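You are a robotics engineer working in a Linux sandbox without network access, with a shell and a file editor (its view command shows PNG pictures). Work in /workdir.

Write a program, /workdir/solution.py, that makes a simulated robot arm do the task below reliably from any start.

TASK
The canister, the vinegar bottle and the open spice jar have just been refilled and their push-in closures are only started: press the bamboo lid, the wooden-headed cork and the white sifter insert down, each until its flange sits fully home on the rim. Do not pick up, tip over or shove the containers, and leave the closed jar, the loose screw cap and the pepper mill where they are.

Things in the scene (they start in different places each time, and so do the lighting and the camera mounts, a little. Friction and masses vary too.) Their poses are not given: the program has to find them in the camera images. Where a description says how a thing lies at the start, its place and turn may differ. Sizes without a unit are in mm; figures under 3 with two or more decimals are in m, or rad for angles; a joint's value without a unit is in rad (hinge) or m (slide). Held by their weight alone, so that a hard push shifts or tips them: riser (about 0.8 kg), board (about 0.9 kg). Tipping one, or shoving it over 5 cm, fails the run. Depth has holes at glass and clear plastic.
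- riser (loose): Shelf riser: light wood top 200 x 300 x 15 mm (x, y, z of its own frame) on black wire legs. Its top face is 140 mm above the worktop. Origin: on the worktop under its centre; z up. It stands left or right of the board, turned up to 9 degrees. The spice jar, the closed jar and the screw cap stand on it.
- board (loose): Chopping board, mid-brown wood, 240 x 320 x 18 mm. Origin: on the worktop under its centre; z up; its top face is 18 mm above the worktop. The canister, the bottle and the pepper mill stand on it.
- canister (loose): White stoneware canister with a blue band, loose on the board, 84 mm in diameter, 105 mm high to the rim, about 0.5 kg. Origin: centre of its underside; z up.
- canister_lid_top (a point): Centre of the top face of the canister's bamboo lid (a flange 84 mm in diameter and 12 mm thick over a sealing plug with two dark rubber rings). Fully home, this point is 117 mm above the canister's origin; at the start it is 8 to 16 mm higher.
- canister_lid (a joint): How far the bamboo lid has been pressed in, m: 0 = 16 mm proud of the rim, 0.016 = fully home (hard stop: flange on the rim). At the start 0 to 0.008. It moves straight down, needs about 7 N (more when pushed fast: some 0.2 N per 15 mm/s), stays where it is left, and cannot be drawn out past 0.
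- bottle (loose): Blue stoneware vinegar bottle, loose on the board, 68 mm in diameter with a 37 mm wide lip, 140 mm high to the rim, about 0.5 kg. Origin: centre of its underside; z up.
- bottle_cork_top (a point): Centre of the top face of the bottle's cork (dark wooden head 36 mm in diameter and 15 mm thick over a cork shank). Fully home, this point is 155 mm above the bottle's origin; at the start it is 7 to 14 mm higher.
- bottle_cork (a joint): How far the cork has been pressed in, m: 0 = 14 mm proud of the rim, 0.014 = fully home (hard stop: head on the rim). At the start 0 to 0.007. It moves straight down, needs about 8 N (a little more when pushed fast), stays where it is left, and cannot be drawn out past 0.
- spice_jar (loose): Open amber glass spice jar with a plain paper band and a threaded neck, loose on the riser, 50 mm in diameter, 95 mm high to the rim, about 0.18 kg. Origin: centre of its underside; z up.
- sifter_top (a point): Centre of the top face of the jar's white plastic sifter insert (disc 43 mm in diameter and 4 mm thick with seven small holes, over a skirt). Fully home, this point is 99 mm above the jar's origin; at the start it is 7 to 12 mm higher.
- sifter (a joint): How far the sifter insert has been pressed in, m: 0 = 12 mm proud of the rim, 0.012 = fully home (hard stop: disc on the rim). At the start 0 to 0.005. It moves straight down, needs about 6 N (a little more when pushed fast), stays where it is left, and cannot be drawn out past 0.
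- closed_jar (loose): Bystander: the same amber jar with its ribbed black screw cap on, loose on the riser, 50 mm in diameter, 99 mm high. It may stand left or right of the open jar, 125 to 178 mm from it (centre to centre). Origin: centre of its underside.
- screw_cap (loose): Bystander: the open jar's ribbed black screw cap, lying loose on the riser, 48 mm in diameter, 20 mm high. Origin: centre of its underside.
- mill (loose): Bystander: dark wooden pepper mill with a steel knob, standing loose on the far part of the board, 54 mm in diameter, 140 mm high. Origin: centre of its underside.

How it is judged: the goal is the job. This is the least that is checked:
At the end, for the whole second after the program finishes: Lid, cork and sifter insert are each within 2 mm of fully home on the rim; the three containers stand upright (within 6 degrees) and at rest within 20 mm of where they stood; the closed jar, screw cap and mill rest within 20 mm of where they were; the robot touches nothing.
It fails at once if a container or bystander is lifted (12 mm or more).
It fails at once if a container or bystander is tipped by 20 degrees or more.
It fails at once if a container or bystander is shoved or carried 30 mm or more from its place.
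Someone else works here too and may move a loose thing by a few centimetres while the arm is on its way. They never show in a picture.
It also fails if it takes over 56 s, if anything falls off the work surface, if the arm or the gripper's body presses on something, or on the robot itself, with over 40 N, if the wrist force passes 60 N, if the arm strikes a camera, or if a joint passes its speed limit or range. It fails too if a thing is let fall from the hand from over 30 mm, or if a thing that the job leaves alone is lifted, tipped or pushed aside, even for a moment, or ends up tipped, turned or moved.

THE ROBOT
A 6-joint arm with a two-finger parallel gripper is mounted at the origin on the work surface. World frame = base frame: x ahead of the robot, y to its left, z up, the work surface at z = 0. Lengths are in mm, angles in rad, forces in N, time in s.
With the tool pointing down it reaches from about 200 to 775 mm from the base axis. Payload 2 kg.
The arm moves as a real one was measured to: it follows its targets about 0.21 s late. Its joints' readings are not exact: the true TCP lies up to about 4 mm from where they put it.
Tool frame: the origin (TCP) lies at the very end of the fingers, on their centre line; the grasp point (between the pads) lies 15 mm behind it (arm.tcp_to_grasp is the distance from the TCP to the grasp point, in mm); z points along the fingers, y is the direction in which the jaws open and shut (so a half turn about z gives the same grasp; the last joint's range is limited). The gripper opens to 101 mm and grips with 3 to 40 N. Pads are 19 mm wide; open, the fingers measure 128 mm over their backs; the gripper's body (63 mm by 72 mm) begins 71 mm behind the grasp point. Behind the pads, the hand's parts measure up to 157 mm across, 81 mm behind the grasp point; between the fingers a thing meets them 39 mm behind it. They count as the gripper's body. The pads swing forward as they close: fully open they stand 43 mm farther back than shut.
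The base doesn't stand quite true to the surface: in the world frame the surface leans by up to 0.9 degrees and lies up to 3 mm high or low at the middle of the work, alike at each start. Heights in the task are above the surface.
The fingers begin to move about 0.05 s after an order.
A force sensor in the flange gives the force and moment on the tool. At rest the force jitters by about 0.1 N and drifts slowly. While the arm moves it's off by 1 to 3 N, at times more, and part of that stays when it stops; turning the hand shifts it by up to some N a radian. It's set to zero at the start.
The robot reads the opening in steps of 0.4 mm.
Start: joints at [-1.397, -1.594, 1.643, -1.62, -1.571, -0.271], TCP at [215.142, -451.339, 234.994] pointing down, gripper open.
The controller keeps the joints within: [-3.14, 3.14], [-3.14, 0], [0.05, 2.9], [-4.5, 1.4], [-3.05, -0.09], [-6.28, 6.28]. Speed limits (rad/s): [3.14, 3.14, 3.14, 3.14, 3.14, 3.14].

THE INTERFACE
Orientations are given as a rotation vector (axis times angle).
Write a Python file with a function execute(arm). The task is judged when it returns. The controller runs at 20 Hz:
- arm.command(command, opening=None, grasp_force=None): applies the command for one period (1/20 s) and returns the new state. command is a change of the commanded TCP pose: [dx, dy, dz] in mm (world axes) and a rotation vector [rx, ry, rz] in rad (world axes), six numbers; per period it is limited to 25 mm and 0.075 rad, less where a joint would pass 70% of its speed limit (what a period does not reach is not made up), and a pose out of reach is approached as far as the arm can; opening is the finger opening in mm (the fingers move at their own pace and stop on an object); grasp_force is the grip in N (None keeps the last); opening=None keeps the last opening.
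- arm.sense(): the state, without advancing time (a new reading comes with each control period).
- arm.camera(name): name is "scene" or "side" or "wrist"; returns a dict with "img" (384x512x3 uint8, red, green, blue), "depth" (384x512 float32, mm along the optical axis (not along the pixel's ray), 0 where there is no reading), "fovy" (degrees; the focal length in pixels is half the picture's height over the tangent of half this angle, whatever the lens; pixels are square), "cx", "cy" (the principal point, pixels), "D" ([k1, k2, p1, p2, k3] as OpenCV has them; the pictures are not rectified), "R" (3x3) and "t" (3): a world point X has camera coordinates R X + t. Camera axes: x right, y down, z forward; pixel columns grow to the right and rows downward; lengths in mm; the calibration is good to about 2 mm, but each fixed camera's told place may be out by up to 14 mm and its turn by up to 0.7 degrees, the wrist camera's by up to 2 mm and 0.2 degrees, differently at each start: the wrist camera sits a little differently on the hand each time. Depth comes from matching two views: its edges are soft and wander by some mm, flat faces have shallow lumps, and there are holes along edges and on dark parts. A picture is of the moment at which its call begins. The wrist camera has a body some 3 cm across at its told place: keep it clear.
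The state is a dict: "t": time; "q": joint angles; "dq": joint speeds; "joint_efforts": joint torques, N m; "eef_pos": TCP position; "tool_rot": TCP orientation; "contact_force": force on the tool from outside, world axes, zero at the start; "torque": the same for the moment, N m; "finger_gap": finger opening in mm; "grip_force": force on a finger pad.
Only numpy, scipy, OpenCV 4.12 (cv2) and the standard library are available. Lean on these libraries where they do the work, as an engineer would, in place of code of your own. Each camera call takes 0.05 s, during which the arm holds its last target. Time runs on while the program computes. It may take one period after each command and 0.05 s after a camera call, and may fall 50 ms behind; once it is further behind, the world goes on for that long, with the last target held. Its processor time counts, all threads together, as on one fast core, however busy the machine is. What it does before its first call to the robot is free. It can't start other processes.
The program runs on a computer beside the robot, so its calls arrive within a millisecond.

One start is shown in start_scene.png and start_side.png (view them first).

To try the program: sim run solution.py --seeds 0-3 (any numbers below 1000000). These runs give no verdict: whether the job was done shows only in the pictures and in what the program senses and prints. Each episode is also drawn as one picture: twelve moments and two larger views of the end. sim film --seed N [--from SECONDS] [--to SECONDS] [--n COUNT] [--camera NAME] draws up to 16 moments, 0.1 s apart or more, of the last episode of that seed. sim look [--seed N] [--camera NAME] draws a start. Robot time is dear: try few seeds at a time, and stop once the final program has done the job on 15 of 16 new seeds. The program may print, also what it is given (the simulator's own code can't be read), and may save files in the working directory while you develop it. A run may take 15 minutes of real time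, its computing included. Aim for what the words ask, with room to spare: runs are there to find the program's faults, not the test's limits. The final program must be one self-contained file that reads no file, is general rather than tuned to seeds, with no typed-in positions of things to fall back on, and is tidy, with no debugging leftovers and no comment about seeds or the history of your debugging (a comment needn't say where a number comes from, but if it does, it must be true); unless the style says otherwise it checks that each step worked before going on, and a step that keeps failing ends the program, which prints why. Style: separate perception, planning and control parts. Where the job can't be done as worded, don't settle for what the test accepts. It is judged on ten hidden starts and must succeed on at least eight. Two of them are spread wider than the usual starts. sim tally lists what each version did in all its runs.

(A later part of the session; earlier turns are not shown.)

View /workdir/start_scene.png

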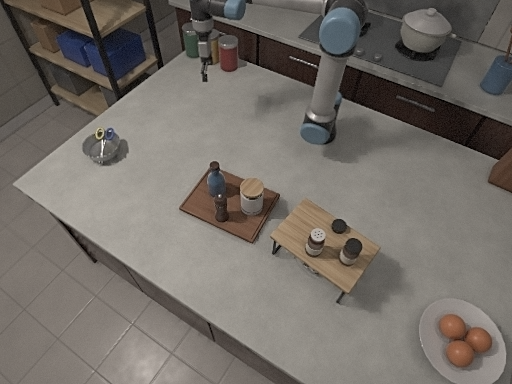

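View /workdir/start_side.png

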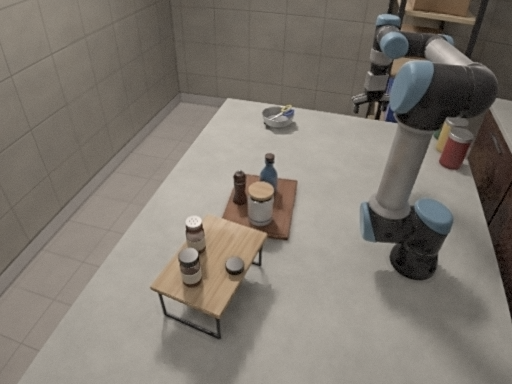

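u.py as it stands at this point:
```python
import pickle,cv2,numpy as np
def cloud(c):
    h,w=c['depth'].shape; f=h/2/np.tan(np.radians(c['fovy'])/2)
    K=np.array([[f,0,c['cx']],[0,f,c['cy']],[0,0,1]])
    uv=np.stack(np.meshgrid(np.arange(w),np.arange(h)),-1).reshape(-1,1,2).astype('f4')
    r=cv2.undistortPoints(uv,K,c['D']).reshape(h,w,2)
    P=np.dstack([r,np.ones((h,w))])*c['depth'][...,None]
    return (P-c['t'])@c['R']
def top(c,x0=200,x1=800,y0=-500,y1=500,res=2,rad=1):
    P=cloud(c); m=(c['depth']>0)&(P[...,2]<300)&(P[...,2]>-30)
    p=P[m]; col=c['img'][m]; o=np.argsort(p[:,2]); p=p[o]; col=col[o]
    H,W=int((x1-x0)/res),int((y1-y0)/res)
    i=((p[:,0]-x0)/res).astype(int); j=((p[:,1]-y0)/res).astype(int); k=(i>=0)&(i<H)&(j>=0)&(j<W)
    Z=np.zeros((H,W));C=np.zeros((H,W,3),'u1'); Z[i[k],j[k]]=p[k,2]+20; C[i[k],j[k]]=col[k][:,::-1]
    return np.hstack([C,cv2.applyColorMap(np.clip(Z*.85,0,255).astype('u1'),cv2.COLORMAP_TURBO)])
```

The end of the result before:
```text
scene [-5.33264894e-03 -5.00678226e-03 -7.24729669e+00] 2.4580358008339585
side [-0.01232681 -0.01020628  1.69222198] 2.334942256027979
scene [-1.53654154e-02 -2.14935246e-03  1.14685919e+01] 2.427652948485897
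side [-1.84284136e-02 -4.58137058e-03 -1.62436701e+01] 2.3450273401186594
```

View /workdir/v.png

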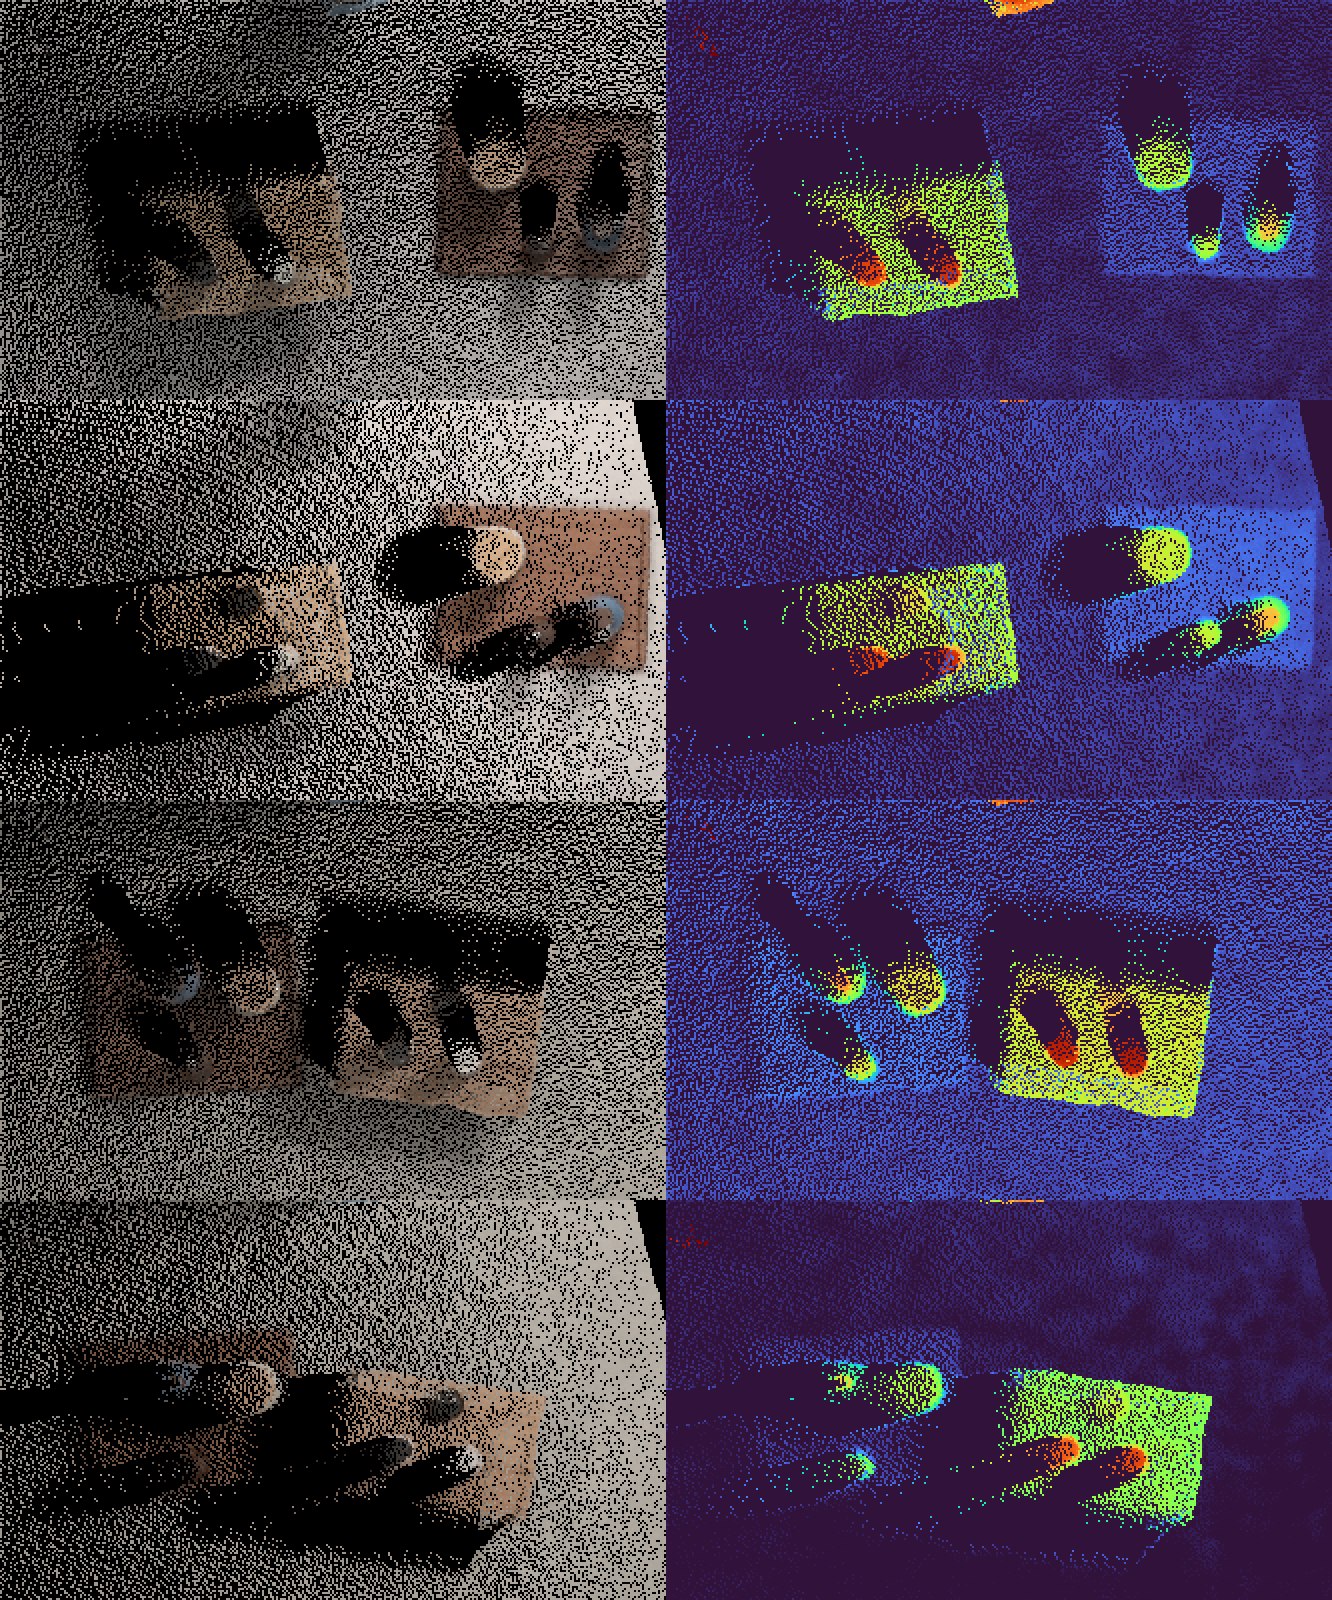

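```bash
cd /workdir; cat > grab2.py <<'E'
import numpy as np, pickle, os, cv2
from scipy.spatial.transform import Rotation as Ro
def cloud(c):
    h,w=c['depth'].shape; f=h/2/np.tan(np.radians(c['fovy'])/2)
    K=np.array([[f,0,c['cx']],[0,f,c['cy']],[0,0,1]])
    uv=np.stack(np.meshgrid(np.arange(w),np.arange(h)),-1).reshape(-1,1,2).astype('f4')
    r=cv2.undistortPoints(uv,K,c['D']).reshape(h,w,2)
    P=np.dstack([r,np.ones((h,w))])*c['depth'][...,None]
    return (P-c['t'])@c['R']
def supports(d):
    pts=[]
    for n in('scene','side'):
        P=cloud(d[n])[d[n]['depth']>0]; P=P[(P[:,0]>150)&(P[:,0]<900)&(abs(P[:,1])<700)]
        p=P[abs(P[:,2])<40]; A=np.c_[p[:,:2],np.ones(len(p))]; k=np.ones(len(p),bool)
        for t in(15,8,5,5,5):
            w=np.linalg.lstsq(A[k],p[k,2],rcond=None)[0]; k=abs(A@w-p[:,2])<t
        P[:,2]-=P[:,:2]@w[:2]+w[2]; pts.append(P)
    P=np.vstack(pts); out={}
    for n,h,tol,sz in(('board',18,6,(240,320)),('riser',140,8,(200,300))):
        p=P[abs(P[:,2]-h)<tol]
        g=np.histogram2d(p[:,0],p[:,1],[np.arange(150,901,10),np.arange(-700,701,10)])[0]>1
        s=cv2.blur(g.astype('f4'),(sz[1]//10,sz[0]//10),borderType=cv2.BORDER_CONSTANT)
        i,j=np.unravel_index(s.argmax(),s.shape); out[n]=np.array([155+10*i,-695+10*j]); print(n,out[n],s.max())
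    return out
def execute(arm):
    d={n:arm.camera(n) for n in ("scene","side")}
    S=supports(d); s=arm.sense(); pos=s['eef_pos'].copy(); R=Ro.from_rotvec(s['tool_rot'])
    def go(p,op=None):
        nonlocal pos,R
        yaw=np.arctan2(p[1],p[0]); Rt=Ro.from_euler('z',yaw)*Ro.from_rotvec([np.pi,0,0])
        dp=p-pos; dr=(Rt*R.inv()).as_rotvec(); n=int(max(np.linalg.norm(dp)/12,np.linalg.norm(dr)/.035,10))
        for w in np.diff((1-np.cos(np.linspace(0,np.pi,n+1)))/2): arm.command(np.r_[dp*w,dr*w],opening=op)
        pos=np.array(p,float);R=Rt; e=[]
        for _ in range(12): s=arm.command(np.zeros(6)); e.append(np.linalg.norm(s['eef_pos']-pos))
        print(round(s['t'],2),p,s['eef_pos'].round(1),s['q'].round(2),np.round(e,1),s['contact_force'].round(1),s['finger_gap'])
    go(np.r_[pos[:2],380])
    for n in sorted(S,key=lambda n:S[n][1]):
        go(np.r_[S[n],380],101); d[n]=arm.camera('wrist')
        go(np.r_[S[n],320 if n=='riser' else 290],0); d[n+'2']=arm.camera('wrist')
        go(np.r_[S[n],380],101)
    pickle.dump(d,open('data/h%d.pkl'%len(os.listdir('data')),'wb'))
E
sim run grab2.py --seeds 2-4; ls data; python3 - <<'E'
from u import *
rows=[]
for i in (2,3,4):
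    d=pickle.load(open(f'data/h{i}.pkl','rb')); N=('board','board2','riser','riser2')
    rows.append(np.hstack([d[n]['img'][...,::-1] for n in N]))
    if i<4: rows.append(np.hstack([cv2.applyColorMap((cloud(d[n])[...,2]*3%256).astype('u1'),cv2.COLORMAP_TURBO)*(d[n]['depth']>0)[...,None].astype('u1') for n in N]))
cv2.imwrite('v.png',np.vstack(rows))
E
```

View /workdir/v.png

```text
seed 2: ran (12.45 s, 0.05 s of it while the program computed)
  peaks (forces smoothed over 0.04 s; joint_speed as a share of its limit): {'wrist_N': 1.34, 'joint_speed': 0.32}
  printed:
    board [ 655 -155] 0.75651044
    riser [535 265] 0.91833335
    1.35 [ 215.13371871 -451.35925302  380.        ] [ 215.2 -451.4  379.8] [-1.4  -1.55  1.22 -1.25 -1.57 -0.27] [27.2 18.  11.6  7.4  4.7  3.   1.9  1.2  0.8  0.5  0.3  0.2] [-0.1 -0.2 -0.1] 100.89
    4.15 [ 655 -155  380] [ 654.9 -155.   380. ] [-0.43 -1.05  0.56 -1.09 -1.57 -0.2 ] [9.8 6.4 4.2 2.6 1.6 1.  0.6 0.4 0.2 0.2 0.1 0.1] [-0.2  1.1  0.3] 100.89
    5.3 [ 655 -155  290] [ 655.  -155.   290.1] [-0.43 -1.15  0.96 -1.38 -1.57 -0.2 ] [22.6 15.   9.8  6.2  4.   2.5  1.6  1.1  0.6  0.4  0.2  0.1] [0.  1.3 0.1] -0.0
    6.45 [ 655 -155  380] [ 655.  -155.   379.8] [-0.43 -1.05  0.56 -1.09 -1.57 -0.2 ] [21.5 14.1  9.2  5.8  3.7  2.3  1.5  1.   0.6  0.4  0.2  0.2] [ 0.3  0.9 -0.1] 100.89
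    8.85 [535 265 380] [535.  264.9 380. ] [ 0.23 -1.29  0.92 -1.2  -1.57 -0.23] [12.   7.9  5.1  3.2  2.   1.2  0.8  0.5  0.3  0.2  0.1  0.1] [-0.5  1.5 -0.2] 100.89
    10.0 [535 265 320] [535.  265.1 320.1] [ 0.23 -1.34  1.14 -1.37 -1.57 -0.23] [14.9  9.9  6.4  4.1  2.6  1.7  1.1  0.7  0.4  0.2  0.2  0.1] [-0.8  2.   0.4] -0.0
    11.15 [535 265 380] [535.1 265.  379.9] [ 0.23 -1.29  0.92 -1.2  -1.57 -0.23] [14.6  9.6  6.2  4.   2.5  1.6  1.   0.6  0.4  0.3  0.2  0.1] [-0.6  1.6 -0.7] 100.89
seed 3: ran (11.8 s)
  peaks (forces smoothed over 0.04 s; joint_speed as a share of its limit): {'wrist_N': 1.34, 'joint_speed': 0.3}
  printed:
    board [585 185] 0.7942708
    riser [ 595 -165] 0.87166667
    1.3 [ 215.12303162 -451.34463785  380.        ] [ 215.2 -451.4  379.9] [-1.4  -1.55  1.22 -1.25 -1.57 -0.27] [27.2 18.  11.6  7.4  4.7  3.   1.9  1.2  0.8  0.5  0.3  0.2] [-0.2 -0.4 -0.7] 100.89
    3.85 [ 595 -165  380] [ 595. -165.  380.] [-0.49 -1.23  0.84 -1.18 -1.57 -0.22] [11.2  7.4  4.8  3.   1.9  1.2  0.7  0.4  0.2  0.2  0.1  0.1] [-1.5 -0.1 -0.4] 100.89
    5.0 [ 595 -165  320] [ 595.  -165.   320.1] [-0.49 -1.29  1.07 -1.36 -1.57 -0.22] [14.9  9.9  6.4  4.1  2.6  1.7  1.1  0.7  0.4  0.2  0.1  0.1] [-1.4  0.4 -0.3] -0.0
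    6.15 [ 595 -165  380] [ 595.  -165.   379.9] [-0.49 -1.23  0.84 -1.18 -1.57 -0.22] [14.6  9.6  6.2  4.   2.5  1.6  1.   0.7  0.4  0.2  0.2  0.1] [-1.1  0.4 -0.9] 100.89
    8.2 [585 185 380] [585.  184.9 380. ] [ 0.09 -1.25  0.86 -1.18 -1.57 -0.22] [14.5  9.5  6.1  3.9  2.4  1.5  1.   0.6  0.3  0.2  0.1  0.1] [-1.7 -0.4 -0.5] 100.89
    9.35 [585 185 290] [585.  185.  290.2] [ 0.09 -1.31  1.18 -1.44 -1.57 -0.22] [22.4 14.9  9.7  6.2  3.9  2.5  1.6  1.   0.7  0.4  0.2  0.2] [-2.2 -0.  -0. ] -0.0
    10.5 [585 185 380] [585.  185.  379.8] [ 0.09 -1.25  0.86 -1.18 -1.57 -0.22] [21.8 14.4  9.2  6.   3.8  2.4  1.5  1.   0.6  0.4  0.2  0.2] [-2.  -0.2 -0.4] 100.89
seed 4: ran (11.6 s)
  peaks (forces smoothed over 0.04 s; joint_speed as a share of its limit): {'wrist_N': 1.34, 'joint_speed': 0.3}
  printed:
    board [ 525 -165] 0.68359375
    riser [565 185] 0.86333334
    1.3 [ 215.13893191 -451.33232934  380.        ] [ 215.1 -451.4  379.8] [-1.4  -1.55  1.22 -1.25 -1.57 -0.27] [27.2 18.  11.7  7.4  4.7  3.   1.9  1.2  0.7  0.5  0.3  0.2] [0.4 0.2 0.2] 100.89
    3.65 [ 525 -165  380] [ 525.  -165.1  380. ] [-0.55 -1.42  1.08 -1.23 -1.57 -0.25] [12.4  8.1  5.3  3.3  2.1  1.4  0.9  0.5  0.3  0.2  0.1  0.1] [ 2.5 -1.3 -0.1] 100.89
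    4.8 [ 525 -165  290] [ 525.  -165.   290.1] [-0.55 -1.47  1.37 -1.47 -1.57 -0.25] [22.4 14.9  9.6  6.2  3.9  2.5  1.6  1.   0.6  0.4  0.2  0.1] [ 2.2 -1.3  0.3] -0.0
    5.95 [ 525 -165  380] [ 525.  -165.   379.9] [-0.55 -1.42  1.08 -1.23 -1.57 -0.25] [21.9 14.6  9.4  6.   3.8  2.4  1.5  1.   0.6  0.3  0.2  0.1] [ 2.1 -1.1 -0.4] 100.89
    8.0 [565 185 380] [565.  184.9 380. ] [ 0.09 -1.3   0.93 -1.2  -1.57 -0.23] [14.8  9.7  6.2  4.   2.5  1.5  0.9  0.6  0.4  0.2  0.2  0.1] [ 4.2 -0.9 -0.3] 100.89
    9.15 [565 185 320] [565.  185.  320.1] [ 0.09 -1.35  1.15 -1.37 -1.57 -0.23] [14.9  9.9  6.4  4.1  2.6  1.7  1.1  0.7  0.4  0.2  0.2  0.1] [ 4.1 -0.9  0.4] -0.0
    10.3 [565 185 380] [565.  185.  379.9] [ 0.09 -1.3   0.93 -1.2  -1.57 -0.23] [14.6  9.6  6.2  4.   2.6  1.6  1.   0.7  0.4  0.3  0.2  0.1] [ 3.9 -0.7 -0.4] 100.89
seed 2 drawn, picture: /workdir/pics/film_5_2.png
seed 3 drawn, picture: /workdir/pics/film_5_3.png
seed 4 drawn, picture: /workdir/pics/film_5_4.png
3 run
g0.pkl
g1.pkl
h2.pkl
h3.pkl
h4.pkl
```

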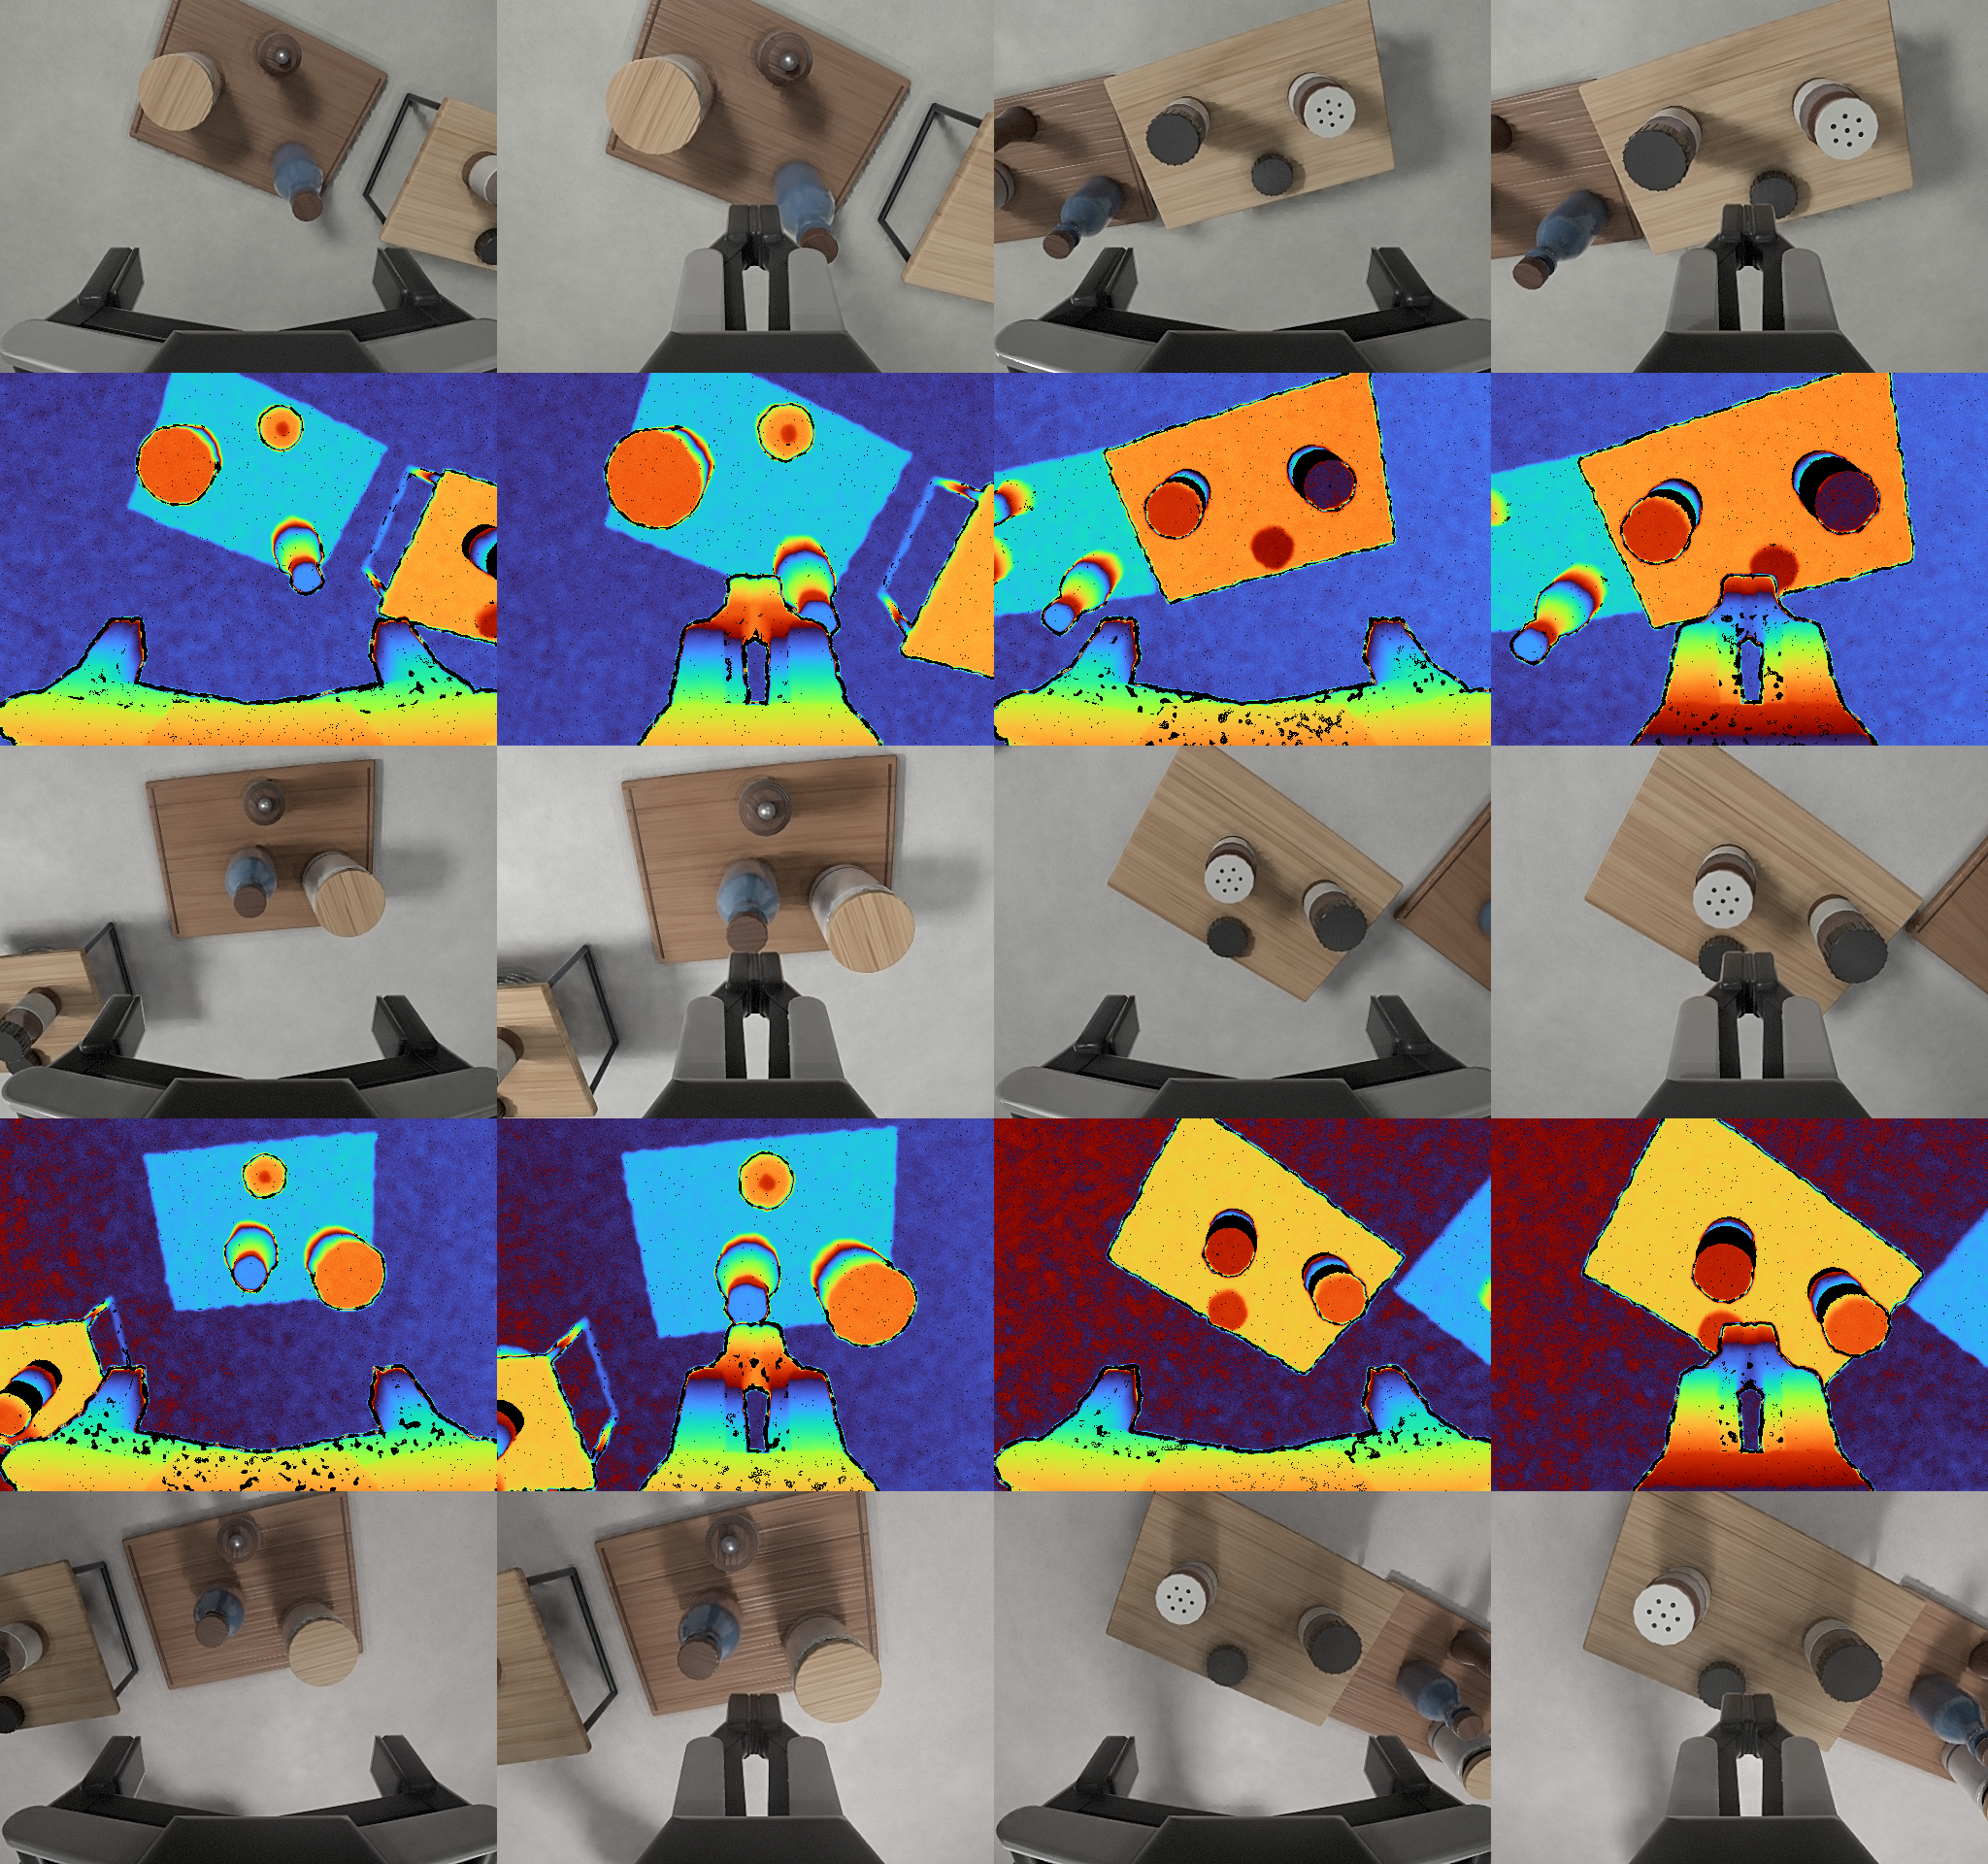

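```bash
cd /workdir; cat > solution.py <<'E'
"""Press the canister's lid, the bottle's cork and the spice jar's sifter fully home.

The fixed cameras find the board and the riser. The wrist camera finds each closure
as a flat disc of known size at a known height over its support, and checks it again
just before contact. The shut fingertips then press it straight down, under force
control, to its hard stop, and the wrist camera confirms that it sits home.

Units: mm, N, s, rad.
"""
from dataclasses import dataclass
from functools import lru_cache

import cv2
import numpy as np
from scipy.optimize import least_squares
from scipy.spatial.transform import Rotation


class StepFailed(Exception):
    """A step did not do what it should; the message says why."""


# ------------------------------------------------------------------ the things

@dataclass(frozen=True)
class Support:
    name: str
    height: float       # top face above the worktop
    size: tuple         # along x and y


@dataclass(frozen=True)
class Closure:
    name: str
    support: Support
    radius: float       # of the top face
    home: float         # top face above the support when fully home
    stroke: float       # the most it can stand proud
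    white: bool = False


BOARD = Support("board", 18.0, (240, 320))
RISER = Support("riser", 140.0, (200, 300))
CLOSURES = (
    Closure("lid", BOARD, radius=42.0, home=117.0, stroke=16.0),
    Closure("cork", BOARD, radius=18.0, home=155.0, stroke=14.0),
    Closure("sifter", RISER, radius=21.5, home=99.0, stroke=12.0, white=True),
)


# ------------------------------------------------------------------ perception

WORK_X, WORK_Y = (150, 950), (-750, 750)    # the part of the worktop that is searched
CELL = 10                                   # of the top-down map of the supports
HEIGHT_SLACK = 5.0                          # around the heights a closure can have
RADIUS_SLACK = 4.0


@dataclass(frozen=True)
class Sighting:
    top: np.ndarray     # centre of the closure's top face, world frame
    proud: float        # how far that is above its home height


@lru_cache(maxsize=None)
def pixel_rays(shape, fovy, cx, cy, distortion):
    """Each pixel's ray in the camera frame, scaled to unit depth."""
    rows, cols = shape
    focal = rows / 2 / np.tan(np.radians(fovy) / 2)
    matrix = np.array([[focal, 0, cx], [0, focal, cy], [0, 0, 1]])
    pixels = np.dstack(np.meshgrid(np.arange(cols), np.arange(rows))).astype(np.float32)
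    rays = cv2.undistortPoints(pixels.reshape(-1, 1, 2), matrix, np.array(distortion))
    return np.dstack([rays.reshape(rows, cols, 2), np.ones(shape, np.float32)])


class View:
    """A picture as world points, with each point's height above the worktop."""

    def __init__(self, picture):
        depth, turn = picture["depth"], np.asarray(picture["R"])
        self.grey = cv2.cvtColor(picture["img"], cv2.COLOR_RGB2GRAY)
        self.eye = -turn.T @ picture["t"]
        self.rays = pixel_rays(depth.shape, picture["fovy"], picture["cx"], picture["cy"],
                               tuple(picture["D"])) @ turn
        self.points = self.eye + self.rays * np.where(depth > 0, depth, np.nan)[..., None]
        plane = self._fit_worktop()
        self.height = self.points[..., 2] - self.points[..., :2] @ plane[:2] - plane[2]

    def _fit_worktop(self):
        """(a, b, c) of the worktop's plane z = a x + b y + c."""
        x, y, z = self.points[::4, ::4].reshape(-1, 3).T
        near = ((abs(z) < 45) & (WORK_X[0] < x) & (x < WORK_X[1])
                & (WORK_Y[0] < y) & (y < WORK_Y[1]))
        if near.sum() < 200:
            raise StepFailed("the worktop is not in view")
        terms, z = np.column_stack([x, y, np.ones_like(x)])[near], z[near]
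        plane = np.array([0.0, 0.0, np.percentile(z, 25)])
        for band in (10, 8, 6, 5, 5):
            on = abs(terms @ plane - z) < band
            plane = np.linalg.lstsq(terms[on], z[on], rcond=None)[0]
        return plane

    def project(self, rows, cols, z):
        """Where the given pixels' rays meet the level z, as (x, y)."""
        rays = self.rays[rows, cols]
        return self.eye[:2] + rays[:, :2] * ((z - self.eye[2]) / rays[:, 2:])


def find_support(views, support):
    """(x, y) of the best-filled window of the support's size at the support's height."""
    points = np.vstack([v.points[abs(v.height - support.height) < 7] for v in views])
    edges = [np.arange(low, high + 1, CELL) for low, high in (WORK_X, WORK_Y)]
    filled = np.histogram2d(points[:, 0], points[:, 1], edges)[0] > 1
    window = (support.size[1] // CELL, support.size[0] // CELL)
    cover = cv2.blur(filled.astype(np.float32), window, borderType=cv2.BORDER_CONSTANT)
    if cover.max() < 0.35:
        raise StepFailed(f"the fixed cameras do not show the {support.name}")
    i, j = np.unravel_index(cover.argmax(), cover.shape)
    return np.array([edges[0][i], edges[1][j]]) + CELL / 2


def fit_circle(outline, radius):
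    """Centre of the circle of about this radius through the outline, or None."""
    def misfit(circle):
        return np.linalg.norm(outline - circle[:2], axis=1) - circle[2]

    terms = np.column_stack([2 * outline, np.ones(len(outline))])
    centre = np.linalg.lstsq(terms, (outline ** 2).sum(axis=1), rcond=None)[0][:2]
    circle = least_squares(misfit, [*centre, radius], loss="soft_l1", max_nfev=20).x
    on = abs(misfit(circle)) < 2.5
    dx, dy = (outline[on] - circle[:2]).T
    sectors = np.histogram(np.arctan2(dy, dx), 24, (-np.pi, np.pi))[0] > 0
    if abs(circle[2] - radius) > RADIUS_SLACK or on.mean() < 0.75 or sectors.mean() < 0.35:
        return None
    return circle[:2]


def measure_disc(view, patch, closure):
    """The sighting of a patch of pixels if it is the closure's top face, else None."""
    level = np.median(view.height[patch])
    face = patch & (abs(view.height - level) < 2.5)
    if face.sum() < 0.6 * patch.sum():
        return None
    z = np.median(view.points[face, 2])

    # Where something nearer or the picture's border cuts the face off, that is not its rim.
    cut_off = (view.height > level + 8).astype(np.uint8)
    cut_off = cv2.morphologyEx(cut_off, cv2.MORPH_OPEN, np.ones((3, 3), np.uint8))
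    cut_off[[0, -1], :] = cut_off[:, [0, -1]] = 1
    cut_off = cv2.dilate(cut_off, np.ones((17, 17), np.uint8)) > 0
    contours = cv2.findContours(face.astype(np.uint8), cv2.RETR_EXTERNAL,
                                cv2.CHAIN_APPROX_NONE)[0]
    cols, rows = max(contours, key=cv2.contourArea)[:, 0].T
    rim = ~cut_off[rows, cols]
    if rim.sum() < 25:
        return None
    centre = fit_circle(view.project(rows[rim], cols[rim], z), closure.radius)
    if centre is None:
        return None

    around = abs(view.height - closure.support.height) < 5
    around[around] = np.linalg.norm(view.points[around, :2] - centre, axis=1) < 130
    if around.sum() < 300:
        return None
    if closure.white and np.median(view.grey[face]) < 0.9 * np.median(view.grey[around]):
        return None
    proud = level - np.median(view.height[around]) - closure.home
    return Sighting(np.array([*centre, z]), float(proud))


def find_closure(view, closure):
    """The closure's sighting in a wrist view, or None."""
    proud = view.height - closure.support.height - closure.home
    band = ((proud > -HEIGHT_SLACK) & (proud < closure.stroke + HEIGHT_SLACK)).astype(np.uint8)
    band = cv2.morphologyEx(cv2.medianBlur(band, 3), cv2.MORPH_OPEN, np.ones((5, 5), np.uint8))
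    _, labels, stats, _ = cv2.connectedComponentsWithStats(band, connectivity=4)
    for label in np.flatnonzero(stats[1:, cv2.CC_STAT_AREA] > 150) + 1:
        sighting = measure_disc(view, (labels == label) & np.isfinite(proud), closure)
        if sighting is not None:
            return sighting
    return None


# ------------------------------------------------------------------ planning

TRAVEL_Z = 310.0        # clears the tallest things, the jars on the riser
SURVEY_Z = 380.0
SURVEY_REACH = 680.0    # from the base axis, at the survey height
LOOK_GAP = 60.0         # fingertips over a closure: the camera sees past them to its face
READY_GAP = 15.0        # fingertips over a closure: the last look, and the start of the press


def tool_down(xy):
    """Fingers straight down, the wrist camera on the side away from the base."""
    return Rotation.from_euler("xz", [np.pi, np.arctan2(xy[1], xy[0])])


def work_order(places):
    """The closures from right to left by support, the tallest on each support first."""
    return sorted(CLOSURES, key=lambda c: (places[c.support][1], -c.home))


def survey_points(place):
    """Viewpoints over a support: its middle first, then around that."""
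    outward = place / np.linalg.norm(place)
    across = np.array([-outward[1], outward[0]])
    for out, side in ((0, 0), (-70, 0), (0, 90), (70, 0), (0, -90)):
        xy = place + out * outward + side * across
        yield np.array([*xy * min(1.0, SURVEY_REACH / np.linalg.norm(xy)), SURVEY_Z])


def above(sighting, gap):
    return sighting.top + [0.0, 0.0, gap]


def route(start, goal):
    """Waypoints to the goal; all but short sideways moves are made at travel height."""
    if np.linalg.norm(goal[:2] - start[:2]) < 15:
        return [goal]
    rise = [np.array([*start[:2], TRAVEL_Z])] if start[2] < TRAVEL_Z - 10 else []
    over = [np.array([*goal[:2], TRAVEL_Z])] if goal[2] < TRAVEL_Z - 10 else []
    return rise + over + [goal]


# ------------------------------------------------------------------ control

PERIOD = 0.05
SPEED, TURN_RATE, ACCELERATION = 350.0, 1.0, 1200.0     # peaks in free moves
OPEN, SHUT, GRIP = 101.0, 0.0, 20.0
BUMP_FORCE = 10.0       # ends a free move
PRESS_SPEED = 10.0
PRESS_FORCE = 17.0      # about twice what the stiffest closure needs
PRESS_GAIN = 1.0        # mm/s per N short of the press force
SIDE_FORCE = 6.0        # ends a press: the fingertips are not square on the closure
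OVERSHOOT = 7.0         # past the expected stop: the fingertips have missed


class Controller:
    """Guarded moves and the force-controlled press."""

    def __init__(self, arm):
        self.arm = arm
        self.state = arm.sense()
        self.opening = OPEN
        self._adopt_pose()

    @property
    def position(self):
        return np.array(self.state["eef_pos"])

    @property
    def force(self):
        return np.array(self.state["contact_force"])

    def _adopt_pose(self):
        """At rest and touching nothing, the arm stands at its commanded pose."""
        self.target = self.position
        self.target_turn = Rotation.from_rotvec(self.state["tool_rot"])

    def _step(self, shift=(0.0, 0.0, 0.0), turn=(0.0, 0.0, 0.0)):
        self.state = self.arm.command([*shift, *turn], opening=self.opening, grasp_force=GRIP)
        self.target = self.target + shift
        self.target_turn = Rotation.from_rotvec(turn) * self.target_turn

    def _glide(self, goal, guarded=True):
        """Send a smooth straight move of the commanded pose."""
        shift = goal - self.target
        turn = (tool_down(goal) * self.target_turn.inv()).as_rotvec()
        length = np.linalg.norm(shift)
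        duration = np.pi * max(length / SPEED / 2, np.linalg.norm(turn) / TURN_RATE / 2,
                               np.sqrt(length / ACCELERATION / 2))
        progress = (1 - np.cos(np.linspace(0, np.pi, int(duration / PERIOD) + 2))) / 2
        resting = self.force
        for share in np.diff(progress):
            self._step(share * shift, share * turn)
            if guarded:
                self._guard(resting)

    def _guard(self, resting):
        if np.linalg.norm(self.force - resting) > BUMP_FORCE:
            self._glide(self.position + [0.0, 0.0, 10.0], guarded=False)
            raise StepFailed("the hand met something on its way")

    def _settle(self):
        """Wait for the lagging arm and the fingers to come to rest."""
        resting = self.force
        for waited in range(40):
            before = self.position
            self._step()
            self._guard(resting)
            if (waited >= 3 and np.linalg.norm(self.position - before) < 0.25
                    and abs(self.state["finger_gap"] - self.opening) < 3):
                return
        raise StepFailed("the arm or the fingers did not come to rest")

    def move(self, goal, opening=SHUT):
        self.opening = opening
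        for _ in range(3):
            for waypoint in route(self.target, goal):
                self._glide(waypoint)
            self._settle()
            if np.linalg.norm(self.position - goal) < 1.5:
                return
            self._adopt_pose()
        raise StepFailed(f"the arm did not reach {goal.round()}")

    def rise(self, z):
        """Go straight up to z, if below it."""
        if self.target[2] < z:
            self._glide(np.array([*self.target[:2], z]), guarded=False)
            self._settle()

    def press(self, stop_z):
        """Push down to the hard stop expected near stop_z, then let go."""
        start_z, readings = self.target[2], []
        for _ in range(4):
            self._step()
            readings.append(self.force)
        zero = np.mean(readings, axis=0)
        loaded = []
        try:
            for _ in range(int(8.0 / PERIOD)):
                force, z = self.force - zero, self.position[2]
                if np.linalg.norm(force[:2]) > SIDE_FORCE:
                    raise StepFailed("the press pushed sideways")
                if z < stop_z - OVERSHOOT:
                    raise StepFailed("the press met no hard stop")
                loaded = loaded + [z] if force[2] > PRESS_FORCE - 3 else []
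                if len(loaded) >= 8 and loaded[-8] - z < 0.25:
                    return
                speed = np.clip(PRESS_GAIN * (PRESS_FORCE - force[2]), -PRESS_SPEED, PRESS_SPEED)
                self._step((0.0, 0.0, -speed * PERIOD))
            raise StepFailed("the press did not come to a stop")
        finally:
            self._glide(np.array([*self.target[:2], start_z]), guarded=False)


# ------------------------------------------------------------------ the job

ATTEMPTS = 3
LAST_START = 45.0       # no attempt begins later than this
AIM_TOLERANCE = 3.0
HOME_TOLERANCE = 1.5


class Job:
    def __init__(self, arm):
        self.arm = arm
        self.control = Controller(arm)
        self.places = {}        # support -> (x, y)
        self.seen = {}          # closure -> where the last survey saw it

    def locate_supports(self):
        views = [View(self.arm.camera(name)) for name in ("scene", "side")]
        self.places = {support: find_support(views, support) for support in (BOARD, RISER)}

    def look(self, closure):
        """The closure's sighting from where the hand is, or None."""
        for _ in range(2):
            sighting = find_closure(View(self.arm.camera("wrist")), closure)
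            if sighting is not None:
                return sighting
        return None

    def survey(self, closure):
        """Look down on the closure's support until the closure is seen."""
        for viewpoint in survey_points(self.places[closure.support]):
            if self.arm.sense()["t"] > LAST_START:
                break
            self.control.move(viewpoint, OPEN)
            view = View(self.arm.camera("wrist"))
            for other in CLOSURES:
                if other.support == closure.support:
                    self.seen[other] = find_closure(view, other)
            if self.seen[closure] is not None:
                return
        raise StepFailed(f"not found on the {closure.support.name}")

    def line_up(self, closure, sighting):
        """Come down to just over the closure, following it if it has been moved."""
        gap = LOOK_GAP
        for _ in range(6):
            self.control.move(above(sighting, gap))
            fresh = self.look(closure)
            if fresh is None:
                if gap == LOOK_GAP:
                    raise StepFailed("not where it was last seen")
                gap = LOOK_GAP
                continue
            offset = np.linalg.norm(fresh.top[:2] - self.control.position[:2])
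            if gap == READY_GAP and offset < AIM_TOLERANCE:
                return fresh
            sighting, gap = fresh, READY_GAP if offset < 12 else LOOK_GAP
        raise StepFailed("could not line up over it")

    def attempt(self, closure):
        if self.seen.get(closure) is None:
            self.survey(closure)
        before = self.line_up(closure, self.seen.pop(closure))
        self.control.press(stop_z=before.top[2] - before.proud)
        self.control.rise(before.top[2] + LOOK_GAP)
        after = self.seen[closure] = self.look(closure)
        if after is None:
            raise StepFailed("not seen after the press")
        if after.proud > HOME_TOLERANCE:
            raise StepFailed(f"still {after.proud:.1f} mm proud after the press")
        print(f"{closure.name}: home (seen {before.proud:.1f} mm proud before, "
              f"{after.proud:.1f} mm after)")

    def close(self, closure):
        for number in range(1, ATTEMPTS + 1):
            if self.arm.sense()["t"] > LAST_START:
                raise StepFailed(f"no time left for the {closure.name}")
            try:
                self.attempt(closure)
                return
            except StepFailed as failure:
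                print(f"{closure.name}, attempt {number}: {failure}")
                self.control.rise(TRAVEL_Z)
        raise StepFailed(f"the {closure.name} failed {ATTEMPTS} times")

    def run(self):
        self.locate_supports()
        for closure in work_order(self.places):
            self.close(closure)


def execute(arm):
    try:
        Job(arm).run()
        print("All three closures are home.")
    except StepFailed as failure:
        print(f"Stopped: {failure}")
E
cat > off.py <<'E'
import pickle,time,glob,numpy as np, solution as S
np.set_printoptions(precision=1,suppress=True)
oc=S.least_squares
def ls(*a,**k):
    r=oc(*a,**k); print('      circ',r.x,len(r.fun),round(np.mean(abs(r.fun)<2.5),2)); return r
S.least_squares=ls
for f in sorted(glob.glob('data/[gh]*.pkl')):
    d=pickle.load(open(f,'rb')); vs=[S.View(d[n]) for n in('scene','side')]
    print(f,[S.find_support(vs,s) for s in (S.BOARD,S.RISER)])
    for n in('board','board2','riser','riser2'):
        if n not in d: continue
        t=time.process_time(); v=S.View(d[n]); print(' ',n,[round(float(np.median(v.height[abs(v.height-h)<5])),2) for h in (18,140,239) if (abs(v.height-h)<5).any()])
        for c in S.CLOSURES: print('   ',c.name,S.find_closure(v,c))
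        print('   t',round(time.process_time()-t,3))
E
python3 off.py
```

```text
data/g0.pkl [array([485., 315.]), array([ 565., -115.])]
data/g1.pkl [array([ 525., -205.]), array([575., 165.])]
data/h2.pkl [array([585., 185.]), array([ 595., -165.])]
  board [17.83, 138.98, 239.39]
      circ [594.3 276.2  38.9] 218 1.0
    lid Sighting(top=array([594.3, 276.2, 153.5]), proud=13.309278306931247)
      circ [523.9 102.2  14.8] 75 1.0
    cork Sighting(top=array([523.9, 102.2, 186.6]), proud=7.716437856110957)
    sifter None
   t 0.09
  board2 [17.83, 139.07, 239.06]
      circ [594.8 275.2  39.5] 278 1.0
    lid Sighting(top=array([594.8, 275.2, 153.1]), proud=13.408014403184467)
      circ [522.9 102.4  16.3] 43 1.0
    cork Sighting(top=array([522.9, 102.4, 186.4]), proud=8.0356726519409)
    sifter None
   t 0.06
  riser [17.94, 139.06, 237.52]
      circ [ 579.4 -174.7  144.4] 737 0.16
    lid None
      circ [525.1  92.7  15.7] 73 1.0
    cork Sighting(top=array([525.1,  92.7, 188.1]), proud=7.6721133419899274)
      circ [ 611.9 -238.7   19.4] 141 1.0
    sifter Sighting(top=array([ 611.9, -238.7,  256.7]), proud=9.523698285291147)
   t 0.072
  riser2 [17.89, 139.01, 237.32]
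      circ [ 566.2 -173.   147.2] 707 0.14
    lid None
      circ [525.5  93.   15.9] 77 1.0
    cork Sighting(top=array([525.5,  93. , 187.7]), proud=7.498795869497826)
      circ [ 611.1 -239.6   20. ] 177 1.0
    sifter Sighting(top=array([ 611.1, -239.6,  256.4]), proud=9.582886803588679)
   t 0.077
data/h3.pkl [array([ 655., -155.]), array([535., 265.])]
  board [17.83, 139.95, 238.87]
      circ [ 591.8 -257.2   39. ] 193 1.0
    lid Sighting(top=array([ 591.8, -257.2,  150.1]), proud=10.890248309809223)
      circ [ 632.9 -146.4   15.6] 86 1.0
    cork Sighting(top=array([ 632.9, -146.4,  187. ]), proud=10.588356650802979)
      circ [547.6 166.2  22. ] 42 1.0
    sifter None
   t 0.066
  board2 [17.84, 139.95, 239.36]
      circ [ 590.9 -257.7   39.7] 237 1.0
    lid Sighting(top=array([ 590.9, -257.7,  150.2]), proud=10.849919514466421)
      circ [ 633.2 -147.    15.4] 82 1.0
    cork Sighting(top=array([ 633.2, -147. ,  187.5]), proud=10.933854609436139)
    sifter None
   t 0.061
  riser [17.79, 139.82, 238.95]
      circ [506.5 251.2 144. ] 580 0.1
    lid None
    cork None
      circ [542.8 286.   19.5] 134 1.0
    sifter Sighting(top=array([542.8, 286. , 248.6]), proud=9.571380935093543)
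   t 0.059
  riser2 [17.83, 139.86, 238.92]
      circ [499.  250.8 146.1] 546 0.17
    lid None
    cork None
      circ [542.6 285.6  19.9] 163 1.0
    sifter Sighting(top=array([542.6, 285.6, 248.5]), proud=9.397831178278437)
   t 0.065
data/h4.pkl [array([ 525., -165.]), array([565., 185.])]
  board [17.8, 139.78, 236.17]
      circ [567.8 115.2 102. ] 321 0.14
      circ [ 460.3 -230.9   38.5] 190 0.99
    lid Sighting(top=array([ 460.3, -230.9,  152.1]), proud=13.906496241423497)
      circ [ 530.9 -120.8   14.9] 84 1.0
    cork Sighting(top=array([ 530.9, -120.8,  182.8]), proud=7.260898379356547)
    sifter None
   t 0.074
  board2 [17.81, 139.81, 241.05]
      circ [587.1 161.3 144.1] 314 0.2
      circ [ 459.4 -230.9   39.3] 242 1.0
    lid Sighting(top=array([ 459.4, -230.9,  152.1]), proud=13.861823190112034)
      circ [ 530.  -122.1   15.7] 112 0.99
    cork Sighting(top=array([ 530. , -122.1,  182.8]), proud=7.1785689405989785)
    sifter None
   t 0.07
  riser [17.91, 139.92, 238.97]
      circ [550.  182.8 144.3] 593 0.1
      circ [ 457.6 -224.6   37.5] 47 0.94
    lid None
      circ [ 529.1 -114.8   15.9] 67 0.99
    cork Sighting(top=array([ 529.1, -114.8,  180.6]), proud=7.0707409760884445)
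      circ [583.8 249.3  19.9] 141 1.0
    sifter Sighting(top=array([583.8, 249.3, 247.5]), proud=9.509251912947832)
   t 0.084
  riser2 [17.96, 139.87, 238.9]
      circ [542.3 180.9 148.2] 556 0.14
    lid None
    cork None
      circ [583.9 248.8  20. ] 168 1.0
    sifter Sighting(top=array([583.9, 248.8, 247.7]), proud=9.687423304027448)
   t 0.061
```

```bash
cd /workdir; python3 - <<'E'
s=open('solution.py').read()
s=s.replace("RADIUS_SLACK = 4.0\n","RADIUS_SLACK = 3.5\nEDGE_LOSS = 2.0                             # depth holes eat about this far into a face's rim\n")
s=s.replace("z), closure.radius)","z), closure.radius - EDGE_LOSS)")
open('solution.py','w').write(s)
E
cat > mk.sh <<'E'
cat solution.py > dbg.py
cat >> dbg.py <<'F'

import pickle, os
_ex=execute
class _A:
    def __init__(s,a): s.a=a; s.log=[]; s.pics=[]
    def sense(s): return s.a.sense()
    def command(s,c,**k):
        r=s.a.command(c,**k); s.log.append((list(c),r)); return r
    def camera(s,n):
        st=s.a.sense(); p=s.a.camera(n); s.pics.append((n,st,p)); return p
_lk=Job.look
def _look(self,c):
    r=_lk(self,c); st=self.arm.sense()
    print('  look',round(st['t'],2),c.name,st['eef_pos'].round(1),None if r is None else (r.top.round(1),round(r.proud,2))); return r
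Job.look=_look
def execute(arm):
    a=_A(arm)
    try: _ex(a)
    finally:
        cam=a.pics[0][2]; name='data/r_%d.pkl'%abs(cam['t'][0]*1000); print(name)
        pickle.dump((a.log,a.pics),open(name,'wb'))
F
E
sh mk.sh; sim run dbg.py --seeds 0-1
```

```text
seed 0: ran (35.95 s)
  peaks (forces smoothed over 0.04 s; joint_speed as a share of its limit): {'wrist_N': 24.11, 'joint_speed': 0.25}
  printed:
      look 4.75 cork [ 482.2 -237.6  251. ] (array([ 480.1, -239.8,  191.5]), 11.15)
      look 5.7 cork [ 480.1 -239.8  206.7] (array([ 479.8, -239.8,  191.4]), 11.15)
      look 10.8 cork [ 480.1 -239.9  251.2] (array([ 480.1, -239.8,  179.1]), -1.05)
    cork: home (seen 11.1 mm proud before, -1.0 mm after)
      look 13.2 lid [ 490.8 -128.6  212.9] (array([ 490.1, -128.1,  152.4]), 11.57)
      look 14.15 lid [ 490.1 -128.1  167.7] (array([ 490.5, -128.3,  152.3]), 11.54)
    lid, attempt 1: the press pushed sideways
      look 22.25 lid [ 491.2 -128.6  200.9] (array([ 490.5, -128.4,  140.3]), -0.48)
      look 23.2 lid [ 490.5 -128.4  155.6] (array([ 490.7, -128.7,  140.2]), -0.4)
    lid, attempt 2: the press pushed sideways
      look 30.05 lid [ 491.4 -128.8  200.9] (array([ 491. , -128.5,  140.4]), -0.42)
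      look 31.0 lid [ 491.  -128.5  155.6] (array([ 491. , -128.8,  140.2]), -0.43)
    lid, attempt 3: the press pushed sideways
    Stopped: the lid failed 3 times
    data/r_278440.pkl
seed 1: ran (27.75 s)
  peaks (forces smoothed over 0.04 s; joint_speed as a share of its limit): {'wrist_N': 1.07, 'joint_speed': 0.23}
  printed:
      look 4.55 sifter [600.2 -80.  315.2] (array([600.5, -79.5, 254.7]), 11.77)
      look 5.6 sifter [600.5 -79.5 269.9] None
      look 6.55 sifter [600.5 -79.5 314.6] (array([600.7, -79.5, 254.7]), 11.71)
      look 7.55 sifter [600.7 -79.5 269.8] None
      look 8.5 sifter [600.7 -79.6 314.5] (array([600.8, -79.5, 254.6]), 11.65)
      look 9.55 sifter [600.8 -79.5 269.7] None
    sifter, attempt 1: could not line up over it
      look 12.65 sifter [600.  -80.1 315.2] (array([600.9, -79.7, 254.6]), 11.64)
      look 13.65 sifter [600.9 -79.7 269.8] None
      look 14.6 sifter [600.9 -79.7 314.4] (array([600.6, -79.5, 254.7]), 11.78)
      look 15.6 sifter [600.6 -79.5 269.9] None
      look 16.55 sifter [600.7 -79.5 314.5] (array([600.8, -79.4, 254.7]), 11.74)
      look 17.55 sifter [600.8 -79.4 269.9] None
    sifter, attempt 2: could not line up over it
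      look 20.65 sifter [599.9 -79.9 315.2] (array([600.6, -79.5, 254.7]), 11.74)
      look 21.65 sifter [600.6 -79.5 269.9] None
      look 22.6 sifter [600.6 -79.5 314.5] (array([600.7, -79.3, 254.7]), 11.78)
      look 23.6 sifter [600.7 -79.3 269.9] None
      look 24.55 sifter [600.7 -79.3 314.5] (array([600.6, -79.4, 254.7]), 11.69)
      look 25.55 sifter [600.6 -79.4 269.8] None
    sifter, attempt 3: could not line up over it
    Stopped: the sifter failed 3 times
    data/r_321426.pkl
seed 0 drawn, picture: /workdir/pics/film_7_0.png
seed 1 drawn, picture: /workdir/pics/film_7_1.png
2 run
```

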